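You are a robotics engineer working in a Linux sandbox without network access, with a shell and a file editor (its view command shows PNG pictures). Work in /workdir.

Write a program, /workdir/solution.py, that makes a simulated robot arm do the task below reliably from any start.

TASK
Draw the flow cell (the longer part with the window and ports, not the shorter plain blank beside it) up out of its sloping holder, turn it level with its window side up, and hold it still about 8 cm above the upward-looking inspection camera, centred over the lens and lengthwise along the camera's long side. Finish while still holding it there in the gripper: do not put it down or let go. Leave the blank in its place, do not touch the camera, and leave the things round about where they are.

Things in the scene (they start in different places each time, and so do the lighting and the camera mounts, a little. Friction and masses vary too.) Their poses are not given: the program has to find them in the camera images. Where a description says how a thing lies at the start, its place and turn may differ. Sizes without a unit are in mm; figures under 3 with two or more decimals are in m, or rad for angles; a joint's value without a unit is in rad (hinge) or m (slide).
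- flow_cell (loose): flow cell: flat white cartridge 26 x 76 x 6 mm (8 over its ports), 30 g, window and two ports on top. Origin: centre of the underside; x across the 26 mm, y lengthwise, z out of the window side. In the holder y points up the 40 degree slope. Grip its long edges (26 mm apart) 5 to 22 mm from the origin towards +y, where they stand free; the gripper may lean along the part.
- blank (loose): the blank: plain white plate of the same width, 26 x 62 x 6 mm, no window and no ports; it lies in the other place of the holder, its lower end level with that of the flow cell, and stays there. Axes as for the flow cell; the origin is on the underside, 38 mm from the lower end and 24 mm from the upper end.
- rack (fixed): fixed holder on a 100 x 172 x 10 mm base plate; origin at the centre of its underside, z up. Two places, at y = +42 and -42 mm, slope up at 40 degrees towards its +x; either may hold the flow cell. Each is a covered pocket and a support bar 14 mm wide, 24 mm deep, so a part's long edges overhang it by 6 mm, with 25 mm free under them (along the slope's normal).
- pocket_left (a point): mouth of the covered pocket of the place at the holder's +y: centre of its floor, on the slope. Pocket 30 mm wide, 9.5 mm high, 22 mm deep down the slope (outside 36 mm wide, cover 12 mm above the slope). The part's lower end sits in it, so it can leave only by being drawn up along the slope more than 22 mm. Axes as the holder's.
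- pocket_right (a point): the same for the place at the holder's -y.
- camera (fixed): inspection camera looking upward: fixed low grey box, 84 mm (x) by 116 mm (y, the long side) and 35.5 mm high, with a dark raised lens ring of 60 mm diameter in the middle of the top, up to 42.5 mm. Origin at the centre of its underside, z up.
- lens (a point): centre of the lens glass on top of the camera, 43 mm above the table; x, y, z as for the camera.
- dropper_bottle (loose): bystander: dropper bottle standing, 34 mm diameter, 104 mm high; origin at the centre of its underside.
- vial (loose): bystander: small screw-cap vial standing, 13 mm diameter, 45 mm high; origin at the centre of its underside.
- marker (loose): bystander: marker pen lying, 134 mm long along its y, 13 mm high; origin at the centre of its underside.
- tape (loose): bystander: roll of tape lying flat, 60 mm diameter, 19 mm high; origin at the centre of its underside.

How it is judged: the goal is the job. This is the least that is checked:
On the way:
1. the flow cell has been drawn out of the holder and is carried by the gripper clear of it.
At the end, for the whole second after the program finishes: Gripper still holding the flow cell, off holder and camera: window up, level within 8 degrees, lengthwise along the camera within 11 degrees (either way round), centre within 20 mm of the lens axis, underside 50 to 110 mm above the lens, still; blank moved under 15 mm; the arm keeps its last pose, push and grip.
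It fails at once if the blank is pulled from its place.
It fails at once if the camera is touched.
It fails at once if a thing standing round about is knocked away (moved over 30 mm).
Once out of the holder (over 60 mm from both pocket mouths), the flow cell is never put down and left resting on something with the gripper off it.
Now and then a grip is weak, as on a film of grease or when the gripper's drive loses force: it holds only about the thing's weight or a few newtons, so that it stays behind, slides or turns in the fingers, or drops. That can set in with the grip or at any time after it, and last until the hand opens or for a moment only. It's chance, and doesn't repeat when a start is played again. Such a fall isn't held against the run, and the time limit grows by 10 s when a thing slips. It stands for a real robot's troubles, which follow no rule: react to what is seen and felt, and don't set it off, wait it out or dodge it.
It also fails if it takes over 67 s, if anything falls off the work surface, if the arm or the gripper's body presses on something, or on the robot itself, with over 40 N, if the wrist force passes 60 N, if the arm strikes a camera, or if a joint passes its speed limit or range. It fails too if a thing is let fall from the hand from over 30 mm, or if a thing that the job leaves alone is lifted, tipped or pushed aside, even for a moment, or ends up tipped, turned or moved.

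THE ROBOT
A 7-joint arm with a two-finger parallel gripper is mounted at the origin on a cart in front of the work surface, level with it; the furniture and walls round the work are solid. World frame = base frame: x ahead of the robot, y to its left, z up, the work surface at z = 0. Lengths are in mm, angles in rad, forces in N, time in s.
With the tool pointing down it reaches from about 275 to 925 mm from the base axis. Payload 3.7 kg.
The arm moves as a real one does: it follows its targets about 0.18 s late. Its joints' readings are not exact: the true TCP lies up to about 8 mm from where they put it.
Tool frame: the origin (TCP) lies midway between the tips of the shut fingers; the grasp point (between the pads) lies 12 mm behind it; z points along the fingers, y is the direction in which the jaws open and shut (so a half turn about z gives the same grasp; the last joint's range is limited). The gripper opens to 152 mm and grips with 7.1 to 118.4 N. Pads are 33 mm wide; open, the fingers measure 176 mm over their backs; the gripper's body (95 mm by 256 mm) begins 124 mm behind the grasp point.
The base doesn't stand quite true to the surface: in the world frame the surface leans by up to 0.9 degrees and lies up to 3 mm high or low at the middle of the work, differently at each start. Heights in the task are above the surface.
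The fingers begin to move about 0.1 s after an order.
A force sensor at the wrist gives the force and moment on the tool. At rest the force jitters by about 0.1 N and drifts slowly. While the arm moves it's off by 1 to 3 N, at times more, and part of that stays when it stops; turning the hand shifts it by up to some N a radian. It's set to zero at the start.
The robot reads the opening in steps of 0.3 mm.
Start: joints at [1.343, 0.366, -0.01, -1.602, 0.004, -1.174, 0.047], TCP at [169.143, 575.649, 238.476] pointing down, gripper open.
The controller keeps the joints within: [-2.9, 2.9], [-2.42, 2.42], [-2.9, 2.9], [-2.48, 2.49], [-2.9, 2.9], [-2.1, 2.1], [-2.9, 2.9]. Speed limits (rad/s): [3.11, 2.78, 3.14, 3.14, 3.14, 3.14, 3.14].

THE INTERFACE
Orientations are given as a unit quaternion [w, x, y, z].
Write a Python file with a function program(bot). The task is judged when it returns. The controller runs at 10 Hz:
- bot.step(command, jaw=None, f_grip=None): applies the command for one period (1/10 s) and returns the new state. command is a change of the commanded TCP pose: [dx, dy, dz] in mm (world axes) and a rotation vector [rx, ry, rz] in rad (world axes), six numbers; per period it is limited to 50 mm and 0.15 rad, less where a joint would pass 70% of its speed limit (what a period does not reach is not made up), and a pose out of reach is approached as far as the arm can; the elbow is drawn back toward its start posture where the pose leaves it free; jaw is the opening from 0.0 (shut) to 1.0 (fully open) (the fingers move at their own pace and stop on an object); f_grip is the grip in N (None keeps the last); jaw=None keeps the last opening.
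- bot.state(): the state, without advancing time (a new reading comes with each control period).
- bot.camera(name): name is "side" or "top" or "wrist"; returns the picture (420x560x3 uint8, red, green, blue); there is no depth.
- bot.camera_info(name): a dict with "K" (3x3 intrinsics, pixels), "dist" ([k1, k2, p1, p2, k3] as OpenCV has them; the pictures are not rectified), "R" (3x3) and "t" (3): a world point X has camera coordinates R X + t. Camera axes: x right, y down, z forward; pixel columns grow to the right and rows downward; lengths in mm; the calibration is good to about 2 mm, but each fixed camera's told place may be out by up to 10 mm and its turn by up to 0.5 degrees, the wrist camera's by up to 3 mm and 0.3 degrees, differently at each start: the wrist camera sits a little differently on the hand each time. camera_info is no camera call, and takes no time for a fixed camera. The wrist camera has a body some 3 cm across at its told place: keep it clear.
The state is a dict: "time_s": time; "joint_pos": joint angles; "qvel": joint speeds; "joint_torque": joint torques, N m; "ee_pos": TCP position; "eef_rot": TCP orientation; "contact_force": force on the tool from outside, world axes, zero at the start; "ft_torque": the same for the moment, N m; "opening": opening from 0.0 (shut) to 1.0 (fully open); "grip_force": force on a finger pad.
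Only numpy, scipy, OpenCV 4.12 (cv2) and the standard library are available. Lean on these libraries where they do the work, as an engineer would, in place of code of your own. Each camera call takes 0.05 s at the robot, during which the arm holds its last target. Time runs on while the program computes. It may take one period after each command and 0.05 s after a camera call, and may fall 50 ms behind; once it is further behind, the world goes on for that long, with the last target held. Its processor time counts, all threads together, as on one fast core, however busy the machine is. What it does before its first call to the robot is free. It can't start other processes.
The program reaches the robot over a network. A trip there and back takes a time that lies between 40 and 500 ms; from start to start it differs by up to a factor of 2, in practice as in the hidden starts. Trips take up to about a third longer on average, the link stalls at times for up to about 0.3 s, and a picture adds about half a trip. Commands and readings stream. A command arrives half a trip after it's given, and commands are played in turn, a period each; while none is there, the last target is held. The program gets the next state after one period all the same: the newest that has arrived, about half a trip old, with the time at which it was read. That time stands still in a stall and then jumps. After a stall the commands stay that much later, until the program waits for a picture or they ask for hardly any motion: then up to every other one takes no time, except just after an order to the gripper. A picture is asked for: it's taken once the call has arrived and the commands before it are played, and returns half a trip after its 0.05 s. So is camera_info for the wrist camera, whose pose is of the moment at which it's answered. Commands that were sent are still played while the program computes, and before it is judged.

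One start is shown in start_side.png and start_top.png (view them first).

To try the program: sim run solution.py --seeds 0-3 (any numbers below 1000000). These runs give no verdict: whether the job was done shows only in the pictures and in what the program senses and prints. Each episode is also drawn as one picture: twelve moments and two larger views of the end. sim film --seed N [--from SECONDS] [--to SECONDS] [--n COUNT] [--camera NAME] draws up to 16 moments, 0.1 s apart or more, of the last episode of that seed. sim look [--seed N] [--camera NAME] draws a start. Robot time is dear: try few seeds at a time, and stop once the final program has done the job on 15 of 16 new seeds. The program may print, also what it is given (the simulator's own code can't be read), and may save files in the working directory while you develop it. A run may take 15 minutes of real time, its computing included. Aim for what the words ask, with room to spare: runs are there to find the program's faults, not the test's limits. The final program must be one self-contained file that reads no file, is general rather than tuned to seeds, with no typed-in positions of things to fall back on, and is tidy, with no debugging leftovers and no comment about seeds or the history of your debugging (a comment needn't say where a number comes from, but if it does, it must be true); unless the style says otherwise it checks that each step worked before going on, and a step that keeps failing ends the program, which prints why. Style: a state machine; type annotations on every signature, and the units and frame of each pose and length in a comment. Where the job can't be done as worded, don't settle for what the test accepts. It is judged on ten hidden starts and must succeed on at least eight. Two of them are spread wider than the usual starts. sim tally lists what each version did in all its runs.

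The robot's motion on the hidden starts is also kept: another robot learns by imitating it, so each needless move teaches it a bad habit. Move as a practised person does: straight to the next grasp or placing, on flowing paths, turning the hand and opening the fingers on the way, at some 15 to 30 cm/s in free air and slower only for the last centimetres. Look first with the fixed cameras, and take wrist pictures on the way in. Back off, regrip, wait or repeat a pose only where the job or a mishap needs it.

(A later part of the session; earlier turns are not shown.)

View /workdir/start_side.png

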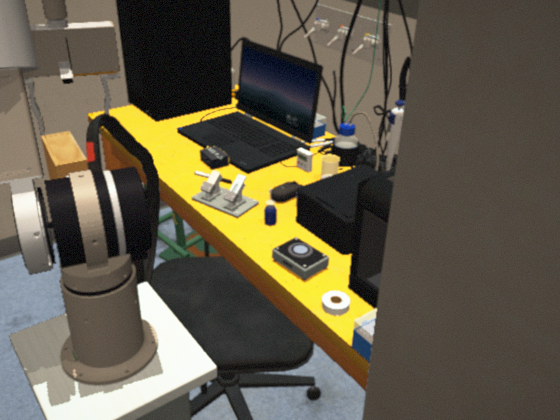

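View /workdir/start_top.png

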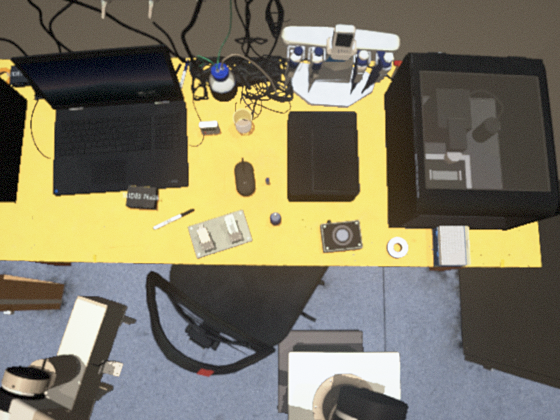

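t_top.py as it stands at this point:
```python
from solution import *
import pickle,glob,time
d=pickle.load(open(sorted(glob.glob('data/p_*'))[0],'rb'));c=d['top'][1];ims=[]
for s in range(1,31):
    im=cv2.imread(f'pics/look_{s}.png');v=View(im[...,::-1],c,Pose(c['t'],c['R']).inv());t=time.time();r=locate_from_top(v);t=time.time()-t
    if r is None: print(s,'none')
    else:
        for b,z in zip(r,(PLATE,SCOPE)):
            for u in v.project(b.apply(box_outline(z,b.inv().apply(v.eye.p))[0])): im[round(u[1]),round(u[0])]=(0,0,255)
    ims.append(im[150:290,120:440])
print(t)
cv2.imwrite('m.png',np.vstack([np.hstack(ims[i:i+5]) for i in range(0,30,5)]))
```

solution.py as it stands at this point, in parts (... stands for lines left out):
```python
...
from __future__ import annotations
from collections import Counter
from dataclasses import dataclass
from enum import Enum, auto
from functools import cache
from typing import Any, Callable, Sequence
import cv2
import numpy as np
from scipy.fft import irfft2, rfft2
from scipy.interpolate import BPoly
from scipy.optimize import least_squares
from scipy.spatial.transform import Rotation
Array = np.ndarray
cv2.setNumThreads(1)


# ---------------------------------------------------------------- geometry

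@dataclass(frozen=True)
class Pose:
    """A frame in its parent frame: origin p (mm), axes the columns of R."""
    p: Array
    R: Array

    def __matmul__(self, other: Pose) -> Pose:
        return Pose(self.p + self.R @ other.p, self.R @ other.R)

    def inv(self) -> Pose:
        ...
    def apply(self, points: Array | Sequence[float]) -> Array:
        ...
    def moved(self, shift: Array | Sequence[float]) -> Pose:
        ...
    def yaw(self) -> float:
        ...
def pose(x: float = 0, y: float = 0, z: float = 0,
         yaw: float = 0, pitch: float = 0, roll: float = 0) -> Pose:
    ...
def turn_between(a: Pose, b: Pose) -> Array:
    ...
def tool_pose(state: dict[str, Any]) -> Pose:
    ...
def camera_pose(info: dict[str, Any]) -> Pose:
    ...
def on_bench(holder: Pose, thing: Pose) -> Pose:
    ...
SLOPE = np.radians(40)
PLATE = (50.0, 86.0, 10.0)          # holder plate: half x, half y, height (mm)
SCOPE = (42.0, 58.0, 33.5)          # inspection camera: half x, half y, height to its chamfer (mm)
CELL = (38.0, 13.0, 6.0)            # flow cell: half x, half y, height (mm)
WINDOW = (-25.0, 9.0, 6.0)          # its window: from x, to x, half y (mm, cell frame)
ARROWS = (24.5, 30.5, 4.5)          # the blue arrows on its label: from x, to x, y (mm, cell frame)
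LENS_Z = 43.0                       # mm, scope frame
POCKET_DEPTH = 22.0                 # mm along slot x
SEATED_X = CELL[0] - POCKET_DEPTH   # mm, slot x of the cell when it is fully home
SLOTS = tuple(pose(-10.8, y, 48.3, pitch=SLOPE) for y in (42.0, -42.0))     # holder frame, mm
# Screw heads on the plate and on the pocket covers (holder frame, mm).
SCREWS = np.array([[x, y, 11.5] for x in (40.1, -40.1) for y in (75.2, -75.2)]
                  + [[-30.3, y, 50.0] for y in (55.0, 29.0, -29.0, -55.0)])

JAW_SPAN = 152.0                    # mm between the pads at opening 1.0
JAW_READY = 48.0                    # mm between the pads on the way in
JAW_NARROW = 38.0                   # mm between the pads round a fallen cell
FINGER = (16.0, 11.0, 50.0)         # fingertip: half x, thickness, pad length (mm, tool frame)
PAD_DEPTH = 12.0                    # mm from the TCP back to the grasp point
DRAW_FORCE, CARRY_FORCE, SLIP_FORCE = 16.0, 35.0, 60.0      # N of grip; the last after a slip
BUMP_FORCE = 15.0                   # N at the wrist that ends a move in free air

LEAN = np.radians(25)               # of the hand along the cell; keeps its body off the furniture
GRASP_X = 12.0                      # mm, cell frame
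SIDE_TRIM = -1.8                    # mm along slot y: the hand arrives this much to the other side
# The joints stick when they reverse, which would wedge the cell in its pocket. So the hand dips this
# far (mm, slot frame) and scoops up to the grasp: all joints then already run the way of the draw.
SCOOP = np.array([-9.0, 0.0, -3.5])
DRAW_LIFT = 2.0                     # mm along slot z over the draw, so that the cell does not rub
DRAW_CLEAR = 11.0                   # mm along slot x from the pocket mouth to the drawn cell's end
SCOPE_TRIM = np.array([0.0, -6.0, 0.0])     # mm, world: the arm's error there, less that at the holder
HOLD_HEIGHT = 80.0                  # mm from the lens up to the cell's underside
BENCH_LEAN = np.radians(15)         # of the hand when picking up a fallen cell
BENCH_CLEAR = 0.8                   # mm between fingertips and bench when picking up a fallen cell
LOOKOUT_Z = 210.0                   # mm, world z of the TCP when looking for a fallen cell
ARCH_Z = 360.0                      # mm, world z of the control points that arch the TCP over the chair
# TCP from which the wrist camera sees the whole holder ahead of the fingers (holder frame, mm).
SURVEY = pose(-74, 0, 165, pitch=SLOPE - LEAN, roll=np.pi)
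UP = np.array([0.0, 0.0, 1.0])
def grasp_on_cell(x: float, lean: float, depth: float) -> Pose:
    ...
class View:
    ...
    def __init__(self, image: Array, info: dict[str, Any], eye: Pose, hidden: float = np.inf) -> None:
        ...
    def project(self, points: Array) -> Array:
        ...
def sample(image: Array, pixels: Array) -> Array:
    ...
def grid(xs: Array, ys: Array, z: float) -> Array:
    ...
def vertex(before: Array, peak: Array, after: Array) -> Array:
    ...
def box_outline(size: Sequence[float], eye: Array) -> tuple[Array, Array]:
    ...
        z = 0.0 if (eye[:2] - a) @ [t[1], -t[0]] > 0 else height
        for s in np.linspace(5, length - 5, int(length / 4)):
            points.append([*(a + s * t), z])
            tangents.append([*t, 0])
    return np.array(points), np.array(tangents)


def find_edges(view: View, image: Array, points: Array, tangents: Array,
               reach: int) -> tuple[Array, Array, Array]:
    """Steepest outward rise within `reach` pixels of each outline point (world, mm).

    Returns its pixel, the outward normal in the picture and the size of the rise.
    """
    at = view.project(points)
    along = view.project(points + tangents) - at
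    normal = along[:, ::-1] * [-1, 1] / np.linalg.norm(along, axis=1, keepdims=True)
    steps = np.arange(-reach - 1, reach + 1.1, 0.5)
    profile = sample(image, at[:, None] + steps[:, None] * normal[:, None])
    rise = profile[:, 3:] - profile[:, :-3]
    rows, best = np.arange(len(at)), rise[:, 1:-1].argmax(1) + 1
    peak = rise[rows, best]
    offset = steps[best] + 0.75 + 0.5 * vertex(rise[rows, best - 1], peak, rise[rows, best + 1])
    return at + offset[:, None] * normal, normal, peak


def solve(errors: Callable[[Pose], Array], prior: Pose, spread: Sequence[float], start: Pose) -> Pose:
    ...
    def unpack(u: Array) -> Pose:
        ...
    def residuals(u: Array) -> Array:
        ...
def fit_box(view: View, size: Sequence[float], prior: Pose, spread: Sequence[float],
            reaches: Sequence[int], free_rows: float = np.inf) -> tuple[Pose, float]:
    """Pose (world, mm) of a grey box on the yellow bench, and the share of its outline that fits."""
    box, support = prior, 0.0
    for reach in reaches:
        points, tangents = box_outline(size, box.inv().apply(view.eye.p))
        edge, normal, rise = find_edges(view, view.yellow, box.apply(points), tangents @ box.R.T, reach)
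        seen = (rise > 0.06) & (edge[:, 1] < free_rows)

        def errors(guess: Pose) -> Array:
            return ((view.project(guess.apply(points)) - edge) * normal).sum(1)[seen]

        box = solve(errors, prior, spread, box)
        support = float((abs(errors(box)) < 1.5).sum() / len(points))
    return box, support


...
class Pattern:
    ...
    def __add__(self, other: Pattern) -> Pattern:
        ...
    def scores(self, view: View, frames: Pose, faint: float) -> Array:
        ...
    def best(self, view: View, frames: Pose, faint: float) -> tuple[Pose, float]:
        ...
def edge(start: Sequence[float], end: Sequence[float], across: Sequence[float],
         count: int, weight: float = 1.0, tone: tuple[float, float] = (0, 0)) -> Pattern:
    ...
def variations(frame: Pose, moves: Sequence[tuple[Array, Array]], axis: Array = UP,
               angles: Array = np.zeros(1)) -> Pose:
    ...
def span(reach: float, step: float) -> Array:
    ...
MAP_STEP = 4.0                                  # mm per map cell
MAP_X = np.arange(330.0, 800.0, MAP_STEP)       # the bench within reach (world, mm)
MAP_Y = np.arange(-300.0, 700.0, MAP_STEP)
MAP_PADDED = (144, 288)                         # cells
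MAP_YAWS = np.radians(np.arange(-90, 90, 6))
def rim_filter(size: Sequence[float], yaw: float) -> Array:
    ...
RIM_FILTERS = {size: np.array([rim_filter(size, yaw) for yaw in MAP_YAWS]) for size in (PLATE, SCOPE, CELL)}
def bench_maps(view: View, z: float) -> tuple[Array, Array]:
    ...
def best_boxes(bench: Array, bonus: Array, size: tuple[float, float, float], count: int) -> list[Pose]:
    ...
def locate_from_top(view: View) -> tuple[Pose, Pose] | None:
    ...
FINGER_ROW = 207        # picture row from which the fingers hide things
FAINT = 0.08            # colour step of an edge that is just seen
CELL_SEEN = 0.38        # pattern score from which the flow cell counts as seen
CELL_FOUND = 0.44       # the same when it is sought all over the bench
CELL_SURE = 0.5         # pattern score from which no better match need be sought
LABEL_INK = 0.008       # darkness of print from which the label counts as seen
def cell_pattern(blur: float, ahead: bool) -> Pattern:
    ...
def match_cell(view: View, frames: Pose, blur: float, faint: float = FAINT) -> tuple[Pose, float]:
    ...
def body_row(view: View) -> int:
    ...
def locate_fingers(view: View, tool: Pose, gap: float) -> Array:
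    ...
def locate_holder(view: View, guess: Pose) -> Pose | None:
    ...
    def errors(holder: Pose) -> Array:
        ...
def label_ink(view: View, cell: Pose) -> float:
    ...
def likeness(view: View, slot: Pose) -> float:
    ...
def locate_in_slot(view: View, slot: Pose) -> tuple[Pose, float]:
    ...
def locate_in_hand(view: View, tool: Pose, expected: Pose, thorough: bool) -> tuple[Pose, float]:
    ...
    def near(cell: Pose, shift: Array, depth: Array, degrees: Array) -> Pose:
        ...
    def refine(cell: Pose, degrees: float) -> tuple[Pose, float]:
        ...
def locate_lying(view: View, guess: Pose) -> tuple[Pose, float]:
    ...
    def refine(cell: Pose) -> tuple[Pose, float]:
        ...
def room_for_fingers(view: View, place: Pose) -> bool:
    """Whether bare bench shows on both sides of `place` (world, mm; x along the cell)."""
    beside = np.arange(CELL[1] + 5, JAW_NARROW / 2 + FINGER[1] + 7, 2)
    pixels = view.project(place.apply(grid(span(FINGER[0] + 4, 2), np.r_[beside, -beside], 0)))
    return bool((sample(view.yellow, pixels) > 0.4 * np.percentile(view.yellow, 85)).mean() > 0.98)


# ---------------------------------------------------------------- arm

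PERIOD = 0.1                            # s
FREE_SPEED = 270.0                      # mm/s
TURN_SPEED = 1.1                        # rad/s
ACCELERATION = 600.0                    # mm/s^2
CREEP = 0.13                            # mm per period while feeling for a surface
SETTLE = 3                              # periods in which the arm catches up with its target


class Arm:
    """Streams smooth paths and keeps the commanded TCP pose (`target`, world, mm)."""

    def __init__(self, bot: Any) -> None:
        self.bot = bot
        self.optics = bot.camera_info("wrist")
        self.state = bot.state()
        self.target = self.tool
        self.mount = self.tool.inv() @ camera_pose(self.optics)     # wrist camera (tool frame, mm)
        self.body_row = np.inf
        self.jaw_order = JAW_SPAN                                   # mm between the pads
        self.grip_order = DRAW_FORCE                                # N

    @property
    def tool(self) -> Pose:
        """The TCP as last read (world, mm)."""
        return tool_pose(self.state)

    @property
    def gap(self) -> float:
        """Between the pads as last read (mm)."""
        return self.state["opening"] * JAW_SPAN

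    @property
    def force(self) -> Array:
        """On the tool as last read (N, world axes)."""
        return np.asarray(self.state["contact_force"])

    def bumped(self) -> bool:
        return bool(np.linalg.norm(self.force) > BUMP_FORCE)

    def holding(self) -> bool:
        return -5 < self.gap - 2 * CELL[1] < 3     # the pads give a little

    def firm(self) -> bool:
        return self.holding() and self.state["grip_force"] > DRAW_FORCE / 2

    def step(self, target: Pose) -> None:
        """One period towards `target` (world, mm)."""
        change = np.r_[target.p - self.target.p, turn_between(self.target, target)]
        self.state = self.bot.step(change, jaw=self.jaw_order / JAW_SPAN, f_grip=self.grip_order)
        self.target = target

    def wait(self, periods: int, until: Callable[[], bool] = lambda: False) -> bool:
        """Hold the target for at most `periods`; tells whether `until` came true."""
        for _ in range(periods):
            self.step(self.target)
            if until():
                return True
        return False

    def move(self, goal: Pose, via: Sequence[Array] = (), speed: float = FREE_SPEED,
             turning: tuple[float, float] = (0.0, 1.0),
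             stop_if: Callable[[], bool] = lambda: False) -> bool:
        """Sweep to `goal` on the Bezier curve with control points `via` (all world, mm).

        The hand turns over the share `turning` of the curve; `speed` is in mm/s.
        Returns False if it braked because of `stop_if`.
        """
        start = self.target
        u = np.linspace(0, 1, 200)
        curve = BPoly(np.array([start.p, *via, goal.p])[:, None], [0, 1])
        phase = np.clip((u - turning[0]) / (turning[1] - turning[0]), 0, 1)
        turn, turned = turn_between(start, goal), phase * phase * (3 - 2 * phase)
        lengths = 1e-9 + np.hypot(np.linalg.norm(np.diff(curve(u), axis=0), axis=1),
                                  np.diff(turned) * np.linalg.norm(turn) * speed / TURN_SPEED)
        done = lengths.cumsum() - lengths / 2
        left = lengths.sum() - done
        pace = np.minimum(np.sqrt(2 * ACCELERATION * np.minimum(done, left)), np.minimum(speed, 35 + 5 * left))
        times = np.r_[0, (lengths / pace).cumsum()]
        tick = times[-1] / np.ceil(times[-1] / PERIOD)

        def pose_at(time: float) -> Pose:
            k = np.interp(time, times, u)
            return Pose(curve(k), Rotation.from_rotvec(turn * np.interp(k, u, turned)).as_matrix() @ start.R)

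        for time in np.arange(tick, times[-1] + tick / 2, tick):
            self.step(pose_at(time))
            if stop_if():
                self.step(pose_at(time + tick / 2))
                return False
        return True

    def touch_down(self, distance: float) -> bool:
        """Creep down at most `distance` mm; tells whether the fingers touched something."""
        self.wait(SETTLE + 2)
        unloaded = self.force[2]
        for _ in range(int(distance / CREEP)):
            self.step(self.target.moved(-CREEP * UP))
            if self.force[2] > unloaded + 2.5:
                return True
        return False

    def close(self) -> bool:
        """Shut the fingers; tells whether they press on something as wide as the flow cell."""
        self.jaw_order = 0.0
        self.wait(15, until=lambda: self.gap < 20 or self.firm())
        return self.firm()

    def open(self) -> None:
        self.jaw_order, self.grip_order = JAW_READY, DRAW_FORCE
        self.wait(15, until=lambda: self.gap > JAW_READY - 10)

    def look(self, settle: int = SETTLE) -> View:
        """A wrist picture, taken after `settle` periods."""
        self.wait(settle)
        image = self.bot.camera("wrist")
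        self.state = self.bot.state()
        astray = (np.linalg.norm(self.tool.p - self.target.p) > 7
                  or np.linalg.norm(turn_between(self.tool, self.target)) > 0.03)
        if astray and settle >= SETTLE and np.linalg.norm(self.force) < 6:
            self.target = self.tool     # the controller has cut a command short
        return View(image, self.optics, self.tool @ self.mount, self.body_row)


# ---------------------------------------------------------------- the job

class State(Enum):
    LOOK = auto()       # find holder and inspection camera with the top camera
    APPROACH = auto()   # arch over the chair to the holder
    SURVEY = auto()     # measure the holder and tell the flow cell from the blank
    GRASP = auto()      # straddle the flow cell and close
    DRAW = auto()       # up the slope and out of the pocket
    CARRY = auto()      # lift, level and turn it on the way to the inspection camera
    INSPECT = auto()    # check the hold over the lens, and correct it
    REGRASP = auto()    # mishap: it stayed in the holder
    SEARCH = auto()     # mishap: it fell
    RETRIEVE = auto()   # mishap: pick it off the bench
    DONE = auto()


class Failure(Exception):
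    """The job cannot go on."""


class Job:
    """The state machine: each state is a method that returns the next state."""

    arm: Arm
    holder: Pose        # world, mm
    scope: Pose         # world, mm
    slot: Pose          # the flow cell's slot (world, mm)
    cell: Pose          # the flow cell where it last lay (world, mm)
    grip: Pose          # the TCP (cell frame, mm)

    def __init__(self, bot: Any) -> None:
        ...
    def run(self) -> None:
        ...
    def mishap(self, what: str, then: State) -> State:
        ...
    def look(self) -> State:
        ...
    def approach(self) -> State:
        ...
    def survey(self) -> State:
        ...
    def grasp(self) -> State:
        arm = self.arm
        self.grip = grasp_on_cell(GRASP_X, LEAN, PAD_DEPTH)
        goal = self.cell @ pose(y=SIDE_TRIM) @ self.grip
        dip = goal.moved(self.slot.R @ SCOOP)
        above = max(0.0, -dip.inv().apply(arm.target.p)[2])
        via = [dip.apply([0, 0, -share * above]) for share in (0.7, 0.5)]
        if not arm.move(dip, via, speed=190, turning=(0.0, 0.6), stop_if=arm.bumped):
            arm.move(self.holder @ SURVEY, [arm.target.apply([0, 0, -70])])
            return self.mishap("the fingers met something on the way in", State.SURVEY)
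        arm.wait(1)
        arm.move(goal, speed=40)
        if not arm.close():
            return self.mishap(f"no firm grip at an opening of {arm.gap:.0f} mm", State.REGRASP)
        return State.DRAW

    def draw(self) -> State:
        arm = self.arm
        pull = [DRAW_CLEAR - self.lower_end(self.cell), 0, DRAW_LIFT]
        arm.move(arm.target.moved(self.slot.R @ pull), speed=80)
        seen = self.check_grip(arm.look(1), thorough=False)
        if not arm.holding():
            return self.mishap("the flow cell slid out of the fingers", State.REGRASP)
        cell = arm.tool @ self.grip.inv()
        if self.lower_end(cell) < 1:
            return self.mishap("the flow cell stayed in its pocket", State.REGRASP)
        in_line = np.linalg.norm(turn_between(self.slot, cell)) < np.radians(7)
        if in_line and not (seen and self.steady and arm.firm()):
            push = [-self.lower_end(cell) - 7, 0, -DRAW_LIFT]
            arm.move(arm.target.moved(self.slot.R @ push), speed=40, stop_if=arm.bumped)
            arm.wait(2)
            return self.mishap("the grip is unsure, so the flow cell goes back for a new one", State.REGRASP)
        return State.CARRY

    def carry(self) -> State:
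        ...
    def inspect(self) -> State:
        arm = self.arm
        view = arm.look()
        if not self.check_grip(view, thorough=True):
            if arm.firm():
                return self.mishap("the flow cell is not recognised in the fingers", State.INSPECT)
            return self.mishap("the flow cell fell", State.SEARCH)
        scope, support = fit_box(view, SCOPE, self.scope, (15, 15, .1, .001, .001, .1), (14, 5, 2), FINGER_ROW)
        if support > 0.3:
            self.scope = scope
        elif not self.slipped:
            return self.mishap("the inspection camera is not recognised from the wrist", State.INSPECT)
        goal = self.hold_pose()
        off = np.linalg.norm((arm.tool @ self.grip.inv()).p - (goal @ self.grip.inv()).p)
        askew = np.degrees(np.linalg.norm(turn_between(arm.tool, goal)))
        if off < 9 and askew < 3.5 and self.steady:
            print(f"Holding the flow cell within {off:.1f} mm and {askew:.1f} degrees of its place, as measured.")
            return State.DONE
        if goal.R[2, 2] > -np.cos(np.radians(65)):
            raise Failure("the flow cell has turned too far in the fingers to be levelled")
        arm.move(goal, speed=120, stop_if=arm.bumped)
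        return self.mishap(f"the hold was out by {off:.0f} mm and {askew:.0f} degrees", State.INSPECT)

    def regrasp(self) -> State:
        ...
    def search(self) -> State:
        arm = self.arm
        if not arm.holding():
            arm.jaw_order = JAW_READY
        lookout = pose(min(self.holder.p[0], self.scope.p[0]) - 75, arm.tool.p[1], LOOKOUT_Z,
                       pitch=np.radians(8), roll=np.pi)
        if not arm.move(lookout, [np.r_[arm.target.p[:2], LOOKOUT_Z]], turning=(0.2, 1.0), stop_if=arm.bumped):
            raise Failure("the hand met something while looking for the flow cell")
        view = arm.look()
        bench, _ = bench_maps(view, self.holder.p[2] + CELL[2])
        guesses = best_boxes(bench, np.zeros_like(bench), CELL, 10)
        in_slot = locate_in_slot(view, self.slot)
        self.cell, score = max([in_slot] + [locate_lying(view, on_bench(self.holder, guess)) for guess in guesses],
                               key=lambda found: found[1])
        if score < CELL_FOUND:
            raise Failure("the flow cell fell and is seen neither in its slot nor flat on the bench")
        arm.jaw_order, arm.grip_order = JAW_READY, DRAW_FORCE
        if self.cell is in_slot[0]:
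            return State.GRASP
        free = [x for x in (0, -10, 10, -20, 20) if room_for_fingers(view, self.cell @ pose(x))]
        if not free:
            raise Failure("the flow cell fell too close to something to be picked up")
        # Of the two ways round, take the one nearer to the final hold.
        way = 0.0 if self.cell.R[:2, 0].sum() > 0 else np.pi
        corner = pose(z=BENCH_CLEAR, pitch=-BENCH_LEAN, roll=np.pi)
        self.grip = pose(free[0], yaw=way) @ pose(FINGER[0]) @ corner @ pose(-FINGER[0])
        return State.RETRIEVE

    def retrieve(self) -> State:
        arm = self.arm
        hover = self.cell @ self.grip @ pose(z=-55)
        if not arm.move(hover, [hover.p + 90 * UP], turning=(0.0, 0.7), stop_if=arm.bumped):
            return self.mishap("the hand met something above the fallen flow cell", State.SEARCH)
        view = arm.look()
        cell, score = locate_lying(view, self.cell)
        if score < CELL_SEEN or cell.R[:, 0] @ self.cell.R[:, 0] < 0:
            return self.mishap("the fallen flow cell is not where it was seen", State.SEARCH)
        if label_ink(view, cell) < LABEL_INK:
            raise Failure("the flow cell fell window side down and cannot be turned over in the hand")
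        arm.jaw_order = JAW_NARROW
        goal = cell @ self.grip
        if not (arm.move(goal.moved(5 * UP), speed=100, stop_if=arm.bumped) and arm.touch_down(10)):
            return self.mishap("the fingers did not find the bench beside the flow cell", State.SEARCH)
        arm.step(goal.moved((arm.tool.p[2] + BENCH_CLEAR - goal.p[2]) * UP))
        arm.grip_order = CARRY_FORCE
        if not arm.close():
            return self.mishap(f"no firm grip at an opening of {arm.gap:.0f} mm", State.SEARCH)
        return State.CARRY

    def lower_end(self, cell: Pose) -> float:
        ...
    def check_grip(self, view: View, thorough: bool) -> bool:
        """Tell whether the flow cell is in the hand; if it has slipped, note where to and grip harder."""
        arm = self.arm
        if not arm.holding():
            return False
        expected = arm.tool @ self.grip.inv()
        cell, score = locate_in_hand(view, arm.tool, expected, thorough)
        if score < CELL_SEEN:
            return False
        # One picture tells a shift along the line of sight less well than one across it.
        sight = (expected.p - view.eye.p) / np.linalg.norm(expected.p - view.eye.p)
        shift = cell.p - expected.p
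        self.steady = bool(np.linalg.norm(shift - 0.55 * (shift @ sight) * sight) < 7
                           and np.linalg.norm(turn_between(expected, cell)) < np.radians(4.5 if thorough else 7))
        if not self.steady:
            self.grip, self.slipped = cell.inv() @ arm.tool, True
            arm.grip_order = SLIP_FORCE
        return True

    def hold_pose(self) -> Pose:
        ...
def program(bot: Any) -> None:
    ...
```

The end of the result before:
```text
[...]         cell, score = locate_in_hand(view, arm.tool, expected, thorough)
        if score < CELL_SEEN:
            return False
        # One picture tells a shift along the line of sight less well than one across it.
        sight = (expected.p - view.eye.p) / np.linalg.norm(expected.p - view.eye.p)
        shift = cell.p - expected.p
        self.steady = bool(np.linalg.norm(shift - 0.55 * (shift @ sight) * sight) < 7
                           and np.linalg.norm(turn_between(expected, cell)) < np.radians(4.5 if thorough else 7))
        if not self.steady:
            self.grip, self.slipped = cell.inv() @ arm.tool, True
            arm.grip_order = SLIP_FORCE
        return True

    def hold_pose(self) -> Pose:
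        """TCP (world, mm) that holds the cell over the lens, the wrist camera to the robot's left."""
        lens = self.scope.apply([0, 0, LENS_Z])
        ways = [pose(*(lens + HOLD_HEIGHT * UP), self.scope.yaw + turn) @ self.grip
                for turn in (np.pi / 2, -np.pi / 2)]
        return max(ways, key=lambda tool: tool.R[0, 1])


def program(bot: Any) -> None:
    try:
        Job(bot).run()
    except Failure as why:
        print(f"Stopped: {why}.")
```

```bash
cd /workdir; python3 - <<'E'
s=open('solution.py').read()
def rep(a,b):
    global s
    assert s.count(a)>=1,a
    s=s.replace(a,b)
rep("FINGER = (16.0, 11.0, 50.0)         # fingertip: half x, thickness, pad length (mm, tool frame)","FINGER = (16.0, 11.0)               # fingertip: half width along tool x, thickness along tool y (mm)")
rep("SCOPE_TRIM = np.array([0.0, -6.0, 0.0])     # mm, world: the arm's error there, less that at the holder\n","# Mean measured offset of the inspection camera from where the survey of the holder puts it (mm, world).\nSCOPE_TRIM = np.array([0.0, -6.0, 0.0])\n")
rep("# mm along slot y: the hand arrives this much to the other side","# mm along slot y; cancels the mean sideways error of the grasp")
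rep("edge, normal, rise = find_edges(view, view.yellow, box","rim, normal, rise = find_edges(view, box");rep("(edge[:, 1] < free_rows)","(rim[:, 1] < free_rows)");rep("- edge) * normal","- rim) * normal")
rep("def find_edges(view: View, image: Array, points: Array, tangents: Array,\n               reach: int)","def find_edges(view: View, points: Array, tangents: Array, reach: int)")
rep("Steepest outward rise within","Steepest outward rise in yellowness within");rep("profile = sample(image, at","profile = sample(view.yellow, at")
rep("        elif not self.slipped:\n","        elif not self.slipped:      # a cell that has slipped may hide it\n")
rep('''self.steady:
            print(f"Holding''','''self.steady:
            if arm.wait(1, until=lambda: not arm.holding()):
                return self.mishap("the flow cell fell", State.SEARCH)
            print(f"Holding''')
rep('''        lookout = pose(''','''        # TCP (world, mm) from which the wrist camera sees the bench round holder and inspection camera.
        lookout = pose(''')
rep("        dip = goal.moved(self.slot.R @ SCOOP)\n","        dip = goal.moved(self.slot.R @ SCOOP)                       # both TCP poses: world, mm\n")
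rep("0, DRAW_LIFT]\n","0, DRAW_LIFT]       # mm, slot frame\n");rep("0, -DRAW_LIFT]\n","0, -DRAW_LIFT]               # mm, slot frame\n")
rep("        hover = self.cell @ self.grip @ pose(z=-55)\n","        hover = self.cell @ self.grip @ pose(z=-55)                 # TCP: world, mm\n")
rep("        corner = pose(z=BENCH_CLEAR, pitch=-BENCH_LEAN, roll=np.pi)\n","        corner = pose(z=BENCH_CLEAR, pitch=-BENCH_LEAN, roll=np.pi)     # the fingertips' lowest, mm over the bench\n")
rep('''    """A frame in its parent frame: origin p (mm), axes the columns of R."""''','''    """A frame in its parent frame: origin p (mm), axes the columns of R; or a stack of such frames."""''')
rep('''    """The state machine: each state is a method that returns the next state."""''','''    """The state machine: each state is a method that returns the next state.

    Poses and points in its methods are in the world frame, in mm, unless marked otherwise.
    """''')
open('solution.py','w').write(s)
E
sed -n 305,580p solution.py; awk 'length>120' solution.py
for s in $(seq 200 319); do sim look --seed $s --camera top >/dev/null; done
cat > t7.py <<'E'
from solution import *
import pickle,glob
np.set_printoptions(precision=0,suppress=True,linewidth=200)
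d=pickle.load(open(sorted(glob.glob('data/p_*'))[0],'rb'));c=d['top'][1];R=[];ims=[]
for s in range(200,320):
    im=cv2.imread(f'pics/look_{s}.png');v=View(im[...,::-1],c,camera_pose(c));r=locate_from_top(v)
    if r is None: print(s,'none')
    else:
        R.append([s]+[x for b in r for x in(*b.p[:2],np.degrees(b.yaw))])
        for b,z in zip(r,(PLATE,SCOPE)):
            for u in v.project(b.apply(box_outline(z,b.inv().apply(v.eye.p))[0])): im[round(u[1]),round(u[0])]=(0,0,255)
    ims.append(im[180:280,165:403])
R=np.array(R)
for k in range(1,7):print(R[R[:,k].argmin()],R[R[:,k].argmax()])
cv2.imwrite('m.png',np.vstack([np.hstack(ims[i:i+8]) for i in range(0,120,8)]))
E
python3 t7.py
```

View /workdir/m.png

```text


def rim_filter(size: Sequence[float], yaw: float) -> Array:
    """Spectrum of a map filter: mean over a band round the box, less the mean inside it."""
    xs, ys = (np.fft.fftfreq(n) * n * MAP_STEP for n in MAP_PADDED)
    x, y, _ = np.moveaxis(pose(yaw=-yaw).apply(grid(xs, ys, 0)), -1, 0)
    outside = np.maximum(abs(x) - size[0], abs(y) - size[1])
    band, inside = (outside > 2) & (outside < 12), outside < -2
    return rfft2((band / band.sum() - inside / inside.sum()).astype(np.float32))


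RIM_FILTERS = {size: np.array([rim_filter(size, yaw) for yaw in MAP_YAWS]) for size in (PLATE, SCOPE, CELL)}


def bench_maps(view: View, z: float) -> tuple[Array, Array]:
    """Maps at world height `z` (mm), 0 to 1: where bare bench shows, and where dark things do."""
    pixels = view.project(grid(MAP_X, MAP_Y, z))
    yellow, light = sample(view.yellow, pixels), sample(view.light, pixels)
    bench = np.clip(2.5 * yellow / np.percentile(yellow, 75) - 0.75, 0, 1)
    dark = np.clip((np.median(light[bench > 0.9]) - light - 0.3) / 0.7, 0, 1)
    return bench.astype(np.float32), dark.astype(np.float32)


def best_boxes(bench: Array, bonus: Array, size: tuple[float, float, float], count: int) -> list[Pose]:
    """The boxes (world, mm) best ringed by bench in the map, with `bonus` added to each place."""
    scores = irfft2(RIM_FILTERS[size] * rfft2(bench, MAP_PADDED), MAP_PADDED)
    scores = scores[:, :len(MAP_X), :len(MAP_Y)] + bonus
    boxes = []
    for _ in range(count):
        k, i, j = np.unravel_index(scores.argmax(), scores.shape)
        boxes.append(pose(MAP_X[i], MAP_Y[j], 0, MAP_YAWS[k]))
        scores[:, max(i - 6, 0):i + 7, max(j - 6, 0):j + 7] = -np.inf
    return boxes


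def locate_from_top(view: View) -> tuple[Pose, Pose] | None:
    """Holder and inspection camera (world, mm), or None if either is not seen."""
    bench, dark = bench_maps(view, 20.0)
    pale, lens = -cv2.blur(dark, (23, 23)), cv2.blur(dark, (19, 19)) - cv2.blur(dark, (5, 5))
    found = []
    for size, bonus in ((PLATE, pale), (SCOPE, lens)):
        guess = best_boxes(bench, bonus, size, 1)[0]
        box, support = fit_box(view, size, guess, (20, 20, .1, .001, .001, .2), (4, 2))
        if support < 0.4:
            return None
        found.append(box)
    return found[0], found[1]


# ---------------------------------------------------------------- wrist camera

FINGER_ROW = 207        # picture row from which the fingers hide things
FAINT = 0.08            # colour step of an edge that is just seen
CELL_SEEN = 0.38        # pattern score from which the flow cell counts as seen
CELL_FOUND = 0.44       # the same when it is sought all over the bench
CELL_SURE = 0.5         # pattern score from which no better match need be sought
LABEL_INK = 0.008       # darkness of print from which the label counts as seen


@cache
def cell_pattern(blur: float, ahead: bool) -> Pattern:
    """The flow cell's window side (cell frame, mm), probed `blur` mm to either side of each edge.

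    It is seen from its +x end if `ahead`, else from its -x end.
    """
    (hx, hy, top), (low, high, half) = CELL, WINDOW
    way = 1 if ahead else -1
    end, near, far = (hx, high, low) if ahead else (-hx, low, high)
    dx, dy = (1.2 * blur * way, 0, 0), (0, blur, 0)
    edges = [edge((end, -10, 0.5), (end, 10, 0.5), dx, 5, 1.2),
             edge((-end, -10, top - 1), (-end, 10, top - 1), dx, 4, 0.3),
             edge((near, -4, top), (near, 4, top), dx, 4, 1.2),
             edge((far, -4, top), (far, 4, top), dx, 3, 0.8, tone=(1, 0)),
             edge((hx - 4, -10, top), (hx - 4, 10, top), (0.5, 0, 0), 4, -0.5),
             edge((high + 2, half, top), (high + 11, half, top), dy, 4, -0.5)]
    for side in (1, -1):
        edges += [edge((3 - hx, side * hy, top - 1), (hx - 2, side * hy, top - 1), dy, 9),
                  edge((low + 1, side * half, top), (high - 1, side * half, top), dy, 8),
                  edge((low - 8, side * half, top), (low - 2, side * half, top), dy, 3, -0.3),
                  edge((low, side * 9.5, top), (high, side * 9.5, top), dx, 2, -0.5)]
        y = ARROWS[2] + 2 * side
        edges.append(edge((ARROWS[0], y, top), (ARROWS[1], y, top), (0, -2 * side, 0), 4, tone=(0, 4)))
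    return sum(edges[1:], edges[0])


def match_cell(view: View, frames: Pose, blur: float, faint: float = FAINT) -> tuple[Pose, float]:
    """The frame of a stack (world, mm) in which the flow cell shows best, and its score."""
    middle = len(frames.p) // 2
    ahead = bool((view.eye.p - frames.p[middle]) @ frames.R[middle, :, 0] > 0)
    return cell_pattern(blur, ahead).best(view, frames, faint)


def body_row(view: View) -> int:
    """The picture row from which the gripper's body hides everything."""
    flanks = np.r_[10:90, 480:550]
    step = abs(view.colour[258:294, flanks] - view.colour[255:291, flanks]).sum(2)
    return 255 + int(np.minimum(step, 0.3).mean(1).argmax()) + 1


def locate_fingers(view: View, tool: Pose, gap: float) -> Array:
    """How far (mm, tool frame) the fingers, `gap` mm apart, appear from where they should."""
    front, inner, outer = FINGER[0], gap / 2, gap / 2 + FINGER[1]
    edges = []
    for side in (1, -1):
        edges += [edge((-12, side * inner, 0), (10, side * inner, 0), (0, 0.6, 0), 10, 2),
                  edge((front, side * outer, -4), (front, side * outer, -34), (0, 0.6, 0), 5),
                  edge((front, side * (inner + 4), 0), (front, side * (outer - 1), 0), (0.6, 0, 0), 5)]
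    frames = variations(tool, [(tool.R[:, 0], span(4.5, 0.5)), (tool.R[:, 1], span(4.5, 0.25))])
    return tool.inv().apply(sum(edges[1:], edges[0]).best(view, frames, FAINT)[0].p)


def locate_holder(view: View, guess: Pose) -> Pose | None:
    """Holder (world, mm) from its plate's outline, refined on the screw heads."""
    plate, support = fit_box(view, PLATE, guess, (20, 20, 8, .003, .003, .1), (22, 8, 2), FINGER_ROW)
    if support < 0.4:
        return None
    blobs = cv2.GaussianBlur(view.light, (0, 0), 1.2) - cv2.GaussianBlur(view.light, (0, 0), 2.4)
    heads = []
    for u, v in np.rint(view.project(plate.apply(SCREWS))).astype(int):
        _, _, _, (du, dv) = cv2.minMaxLoc(blobs[v - 2:v + 3, u - 2:u + 3])
        u, v = u + du - 2, v + dv - 2
        heads.append([u + vertex(*blobs[v, u - 1:u + 2]), v + vertex(*blobs[v - 1:v + 2, u])])

    def errors(holder: Pose) -> Array:
        return 3 * (view.project(holder.apply(SCREWS)) - heads).ravel()

    holder = solve(errors, plate, (2, 2, 3, .012, .012, .005), plate)
    return holder if np.median(abs(errors(holder))) < 1.5 else None


def label_ink(view: View, cell: Pose) -> float:
    """How much dark print shows where the label of a flow cell at `cell` (world, mm) would be."""
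    face = sample(view.light, view.project(cell.apply(grid(np.arange(8.0, 23.0), span(10, 1), CELL[2]))))
    return float(cv2.morphologyEx(face, cv2.MORPH_BLACKHAT, np.ones((5, 5)))[3:, 2:-2].mean())


def likeness(view: View, slot: Pose) -> float:
    """How much the part that is home in `slot` (world, mm) looks like the flow cell."""
    home = slot @ pose(SEATED_X)
    _, score = match_cell(view, variations(home, [(axis, span(2, 0.5)) for axis in slot.R.T[:2]]), 1.1)
    return score + 0.05 * min(label_ink(view, home) / LABEL_INK, 2)


def locate_in_slot(view: View, slot: Pose) -> tuple[Pose, float]:
    """The flow cell (world, mm) lying in `slot` (world, mm), home or part drawn, and its edge score."""
    frames = variations(slot @ pose(SEATED_X),
                        [(slot.R[:, 0], np.arange(-3.0, POCKET_DEPTH + 4)), (slot.R[:, 1], span(4.5, 0.75))],
                        slot.R[:, 2], np.radians(span(9, 1.5)))
    cell, score = match_cell(view, frames, 1.0)
    # The fingers will square it up, so only its place along the slot matters.
    return slot @ pose(max(slot.inv().apply(cell.p)[0], SEATED_X)), score


def locate_in_hand(view: View, tool: Pose, expected: Pose, thorough: bool) -> tuple[Pose, float]:
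    """The flow cell (world, mm) between the pads of `tool` (world, mm), and its score.

    Held by its long edges it can only shift in the pads' plane and pivot about the jaws' axis.
    A pose far from `expected` is believed only if it matches clearly better.
    """
    jaws = tool.R[:, 1]
    sideways = np.cross(jaws, tool.p - view.eye.p)
    sideways /= np.linalg.norm(sideways)
    sight = np.cross(sideways, jaws)

    def near(cell: Pose, shift: Array, depth: Array, degrees: Array) -> Pose:
        return variations(cell, [(sideways, shift), (sight, depth)], jaws, np.radians(degrees))

    def refine(cell: Pose, degrees: float) -> tuple[Pose, float]:
        cell, score = match_cell(view, near(cell, span(4, 2 / 3), span(6, 3), span(degrees, 1)), 1.0)
        fine = near(cell, span(.8, .4), span(3, 1.5), span(degrees / 3, degrees / 6))
        return match_cell(view, fine, 0.6, faint=3 * FAINT)[0], score

    kept = refine(expected, 1)
    if thorough or kept[1] < CELL_SURE:
        frames = near(expected, span(42, 1.5), span(42, 7), span(84, 4))
        pads = np.einsum("nji,nj->ni", frames.R, tool.apply([0, 0, -PAD_DEPTH]) - frames.p)
        facing = np.einsum("ni,ni->n", frames.R[:, :, 2], view.eye.p - frames.p) > 30
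        held = facing & (abs(pads[:, 0]) < CELL[0] + FINGER[0]) & (abs(pads[:, 2]) < 24)
        pattern = cell_pattern(1.3, bool(expected.inv().apply(view.eye.p)[0] > 0))
        rivals = [expected, pattern.best(view, Pose(frames.p[held], frames.R[held]), FAINT)[0]]
    else:
        slid = variations(expected, [(expected.R[:, 0], span(40, 1))])
        rivals = [match_cell(view, slid, 1.0)[0]]
    moved = max((refine(rival, 6) for rival in rivals), key=lambda found: found[1])
    return moved if moved[1] > kept[1] + 0.04 else kept


def locate_lying(view: View, guess: Pose) -> tuple[Pose, float]:
    """The flow cell (world, mm) lying flat near `guess` (world, mm), either way round, and its edge score."""
    def refine(cell: Pose) -> tuple[Pose, float]:
        for reach, blur in ((6.0, 1.6), (1.5, 1.1)):
            frames = variations(cell, [(axis, span(reach, reach / 4)) for axis in cell.R.T[:2]],
                                cell.R[:, 2], np.radians(span(reach, reach / 3)))
            cell, score = match_cell(view, frames, blur)
        return cell, score

    return max(refine(guess), refine(guess @ pose(yaw=np.pi)), key=lambda f: f[1])


def room_for_fingers(view: View, place: Pose) -> bool:
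    """Whether bare bench shows on both sides of `place` (world, mm; x along the cell)."""
    beside = np.arange(CELL[1] + 5, JAW_NARROW / 2 + FINGER[1] + 7, 2)
    pixels = view.project(place.apply(grid(span(FINGER[0] + 4, 2), np.r_[beside, -beside], 0)))
    return bool((sample(view.yellow, pixels) > 0.4 * np.percentile(view.yellow, 85)).mean() > 0.98)


# ---------------------------------------------------------------- arm

PERIOD = 0.1                            # s
FREE_SPEED = 270.0                      # mm/s
TURN_SPEED = 1.1                        # rad/s
ACCELERATION = 600.0                    # mm/s^2
CREEP = 0.13                            # mm per period while feeling for a surface
SETTLE = 3                              # periods in which the arm catches up with its target


class Arm:
    """Streams smooth paths and keeps the commanded TCP pose (`target`, world, mm)."""

    def __init__(self, bot: Any) -> None:
        self.bot = bot
        self.optics = bot.camera_info("wrist")
        self.state = bot.state()
        self.target = self.tool
        self.mount = self.tool.inv() @ camera_pose(self.optics)     # wrist camera (tool frame, mm)
        self.body_row = np.inf
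        self.jaw_order = JAW_SPAN                                   # mm between the pads
        self.grip_order = DRAW_FORCE                                # N

    @property
    def tool(self) -> Pose:
        """The TCP as last read (world, mm)."""
        return tool_pose(self.state)

    @property
    def gap(self) -> float:
        """Between the pads as last read (mm)."""
        return self.state["opening"] * JAW_SPAN

    @property
    def force(self) -> Array:
        """On the tool as last read (N, world axes)."""
        return np.asarray(self.state["contact_force"])

    def bumped(self) -> bool:
        return bool(np.linalg.norm(self.force) > BUMP_FORCE)

    def holding(self) -> bool:
        return -5 < self.gap - 2 * CELL[1] < 3     # the pads give a little

    def firm(self) -> bool:
        return self.holding() and self.state["grip_force"] > DRAW_FORCE / 2

    def step(self, target: Pose) -> None:
        """One period towards `target` (world, mm)."""
        change = np.r_[target.p - self.target.p, turn_between(self.target, target)]
        self.state = self.bot.step(change, jaw=self.jaw_order / JAW_SPAN, f_grip=self.grip_order)
        self.target = target

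    def wait(self, periods: int, until: Callable[[], bool] = lambda: False) -> bool:
        """Hold the target for at most `periods`; tells whether `until` came true."""
        for _ in range(periods):
            self.step(self.target)
            if until():
                return True
        return False

    def move(self, goal: Pose, via: Sequence[Array] = (), speed: float = FREE_SPEED,
             turning: tuple[float, float] = (0.0, 1.0),
             stop_if: Callable[[], bool] = lambda: False) -> bool:
        """Sweep to `goal` on the Bezier curve with control points `via` (all world, mm).

        The hand turns over the share `turning` of the curve; `speed` is in mm/s.
        Returns False if it braked because of `stop_if`.
        """
        start = self.target
[ WARN:0@1.122] global loadsave.cpp:275 findDecoder imread_('pics/look_200.png'): can't open/read file: check file path/integrity
Traceback (most recent call last):
  File "/workdir/t7.py", line 6, in <module>
    im=cv2.imread(f'pics/look_{s}.png');v=View(im[...,::-1],c,camera_pose(c));r=locate_from_top(v)
                                               ~~^^^^^^^^^^
TypeError: 'NoneType' object is not subscriptable
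```

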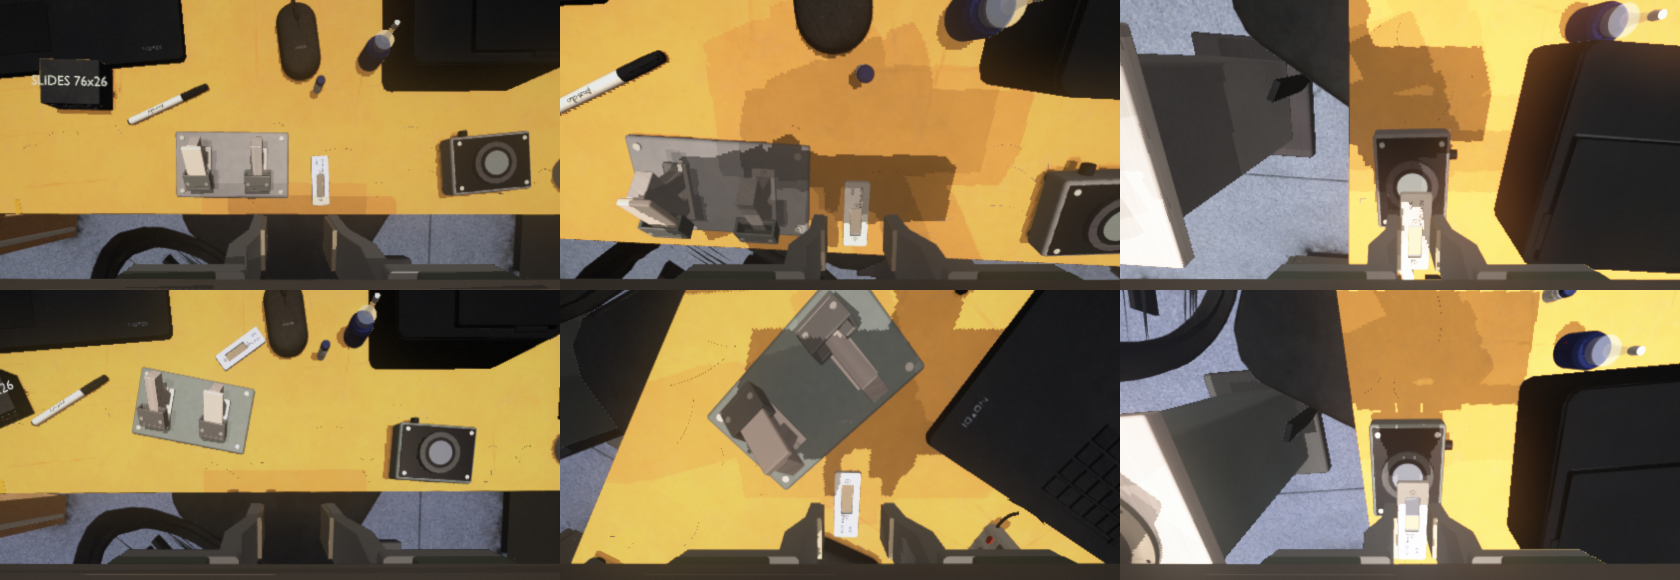

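```bash
cd /workdir; ls pics/look_* | wc -l; sed -i "s/look_{s}.png/look_{s-169}.png/" t7.py; python3 t7.py
```

View /workdir/m.png

```text
150
214 none
220 none
221 none
245 none
273 none
274 none
277 none
298 none
317 none
[310. 436. 384.   7. 521.  -9.  20.] [215. 581. 271.  11. 500.  80.  15.]
[212. 528. 161.   7. 487. -40.   1.] [305. 550. 454.  20. 475. 116. -13.]
[296. 521. 235. -44. 467.  28. -17.] [243. 524. 423.  43. 517.  81.   7.]
[228. 526. 288. -10. 441. -20.   0.] [210. 472. 437.   4. 553.  12.  12.]
[212. 528. 161.   7. 487. -40.   1.] [307. 508. 357.   3. 530. 177.   4.]
[311. 495. 367.  10. 456.  65. -22.] [310. 436. 384.   7. 521.  -9.  20.]
```

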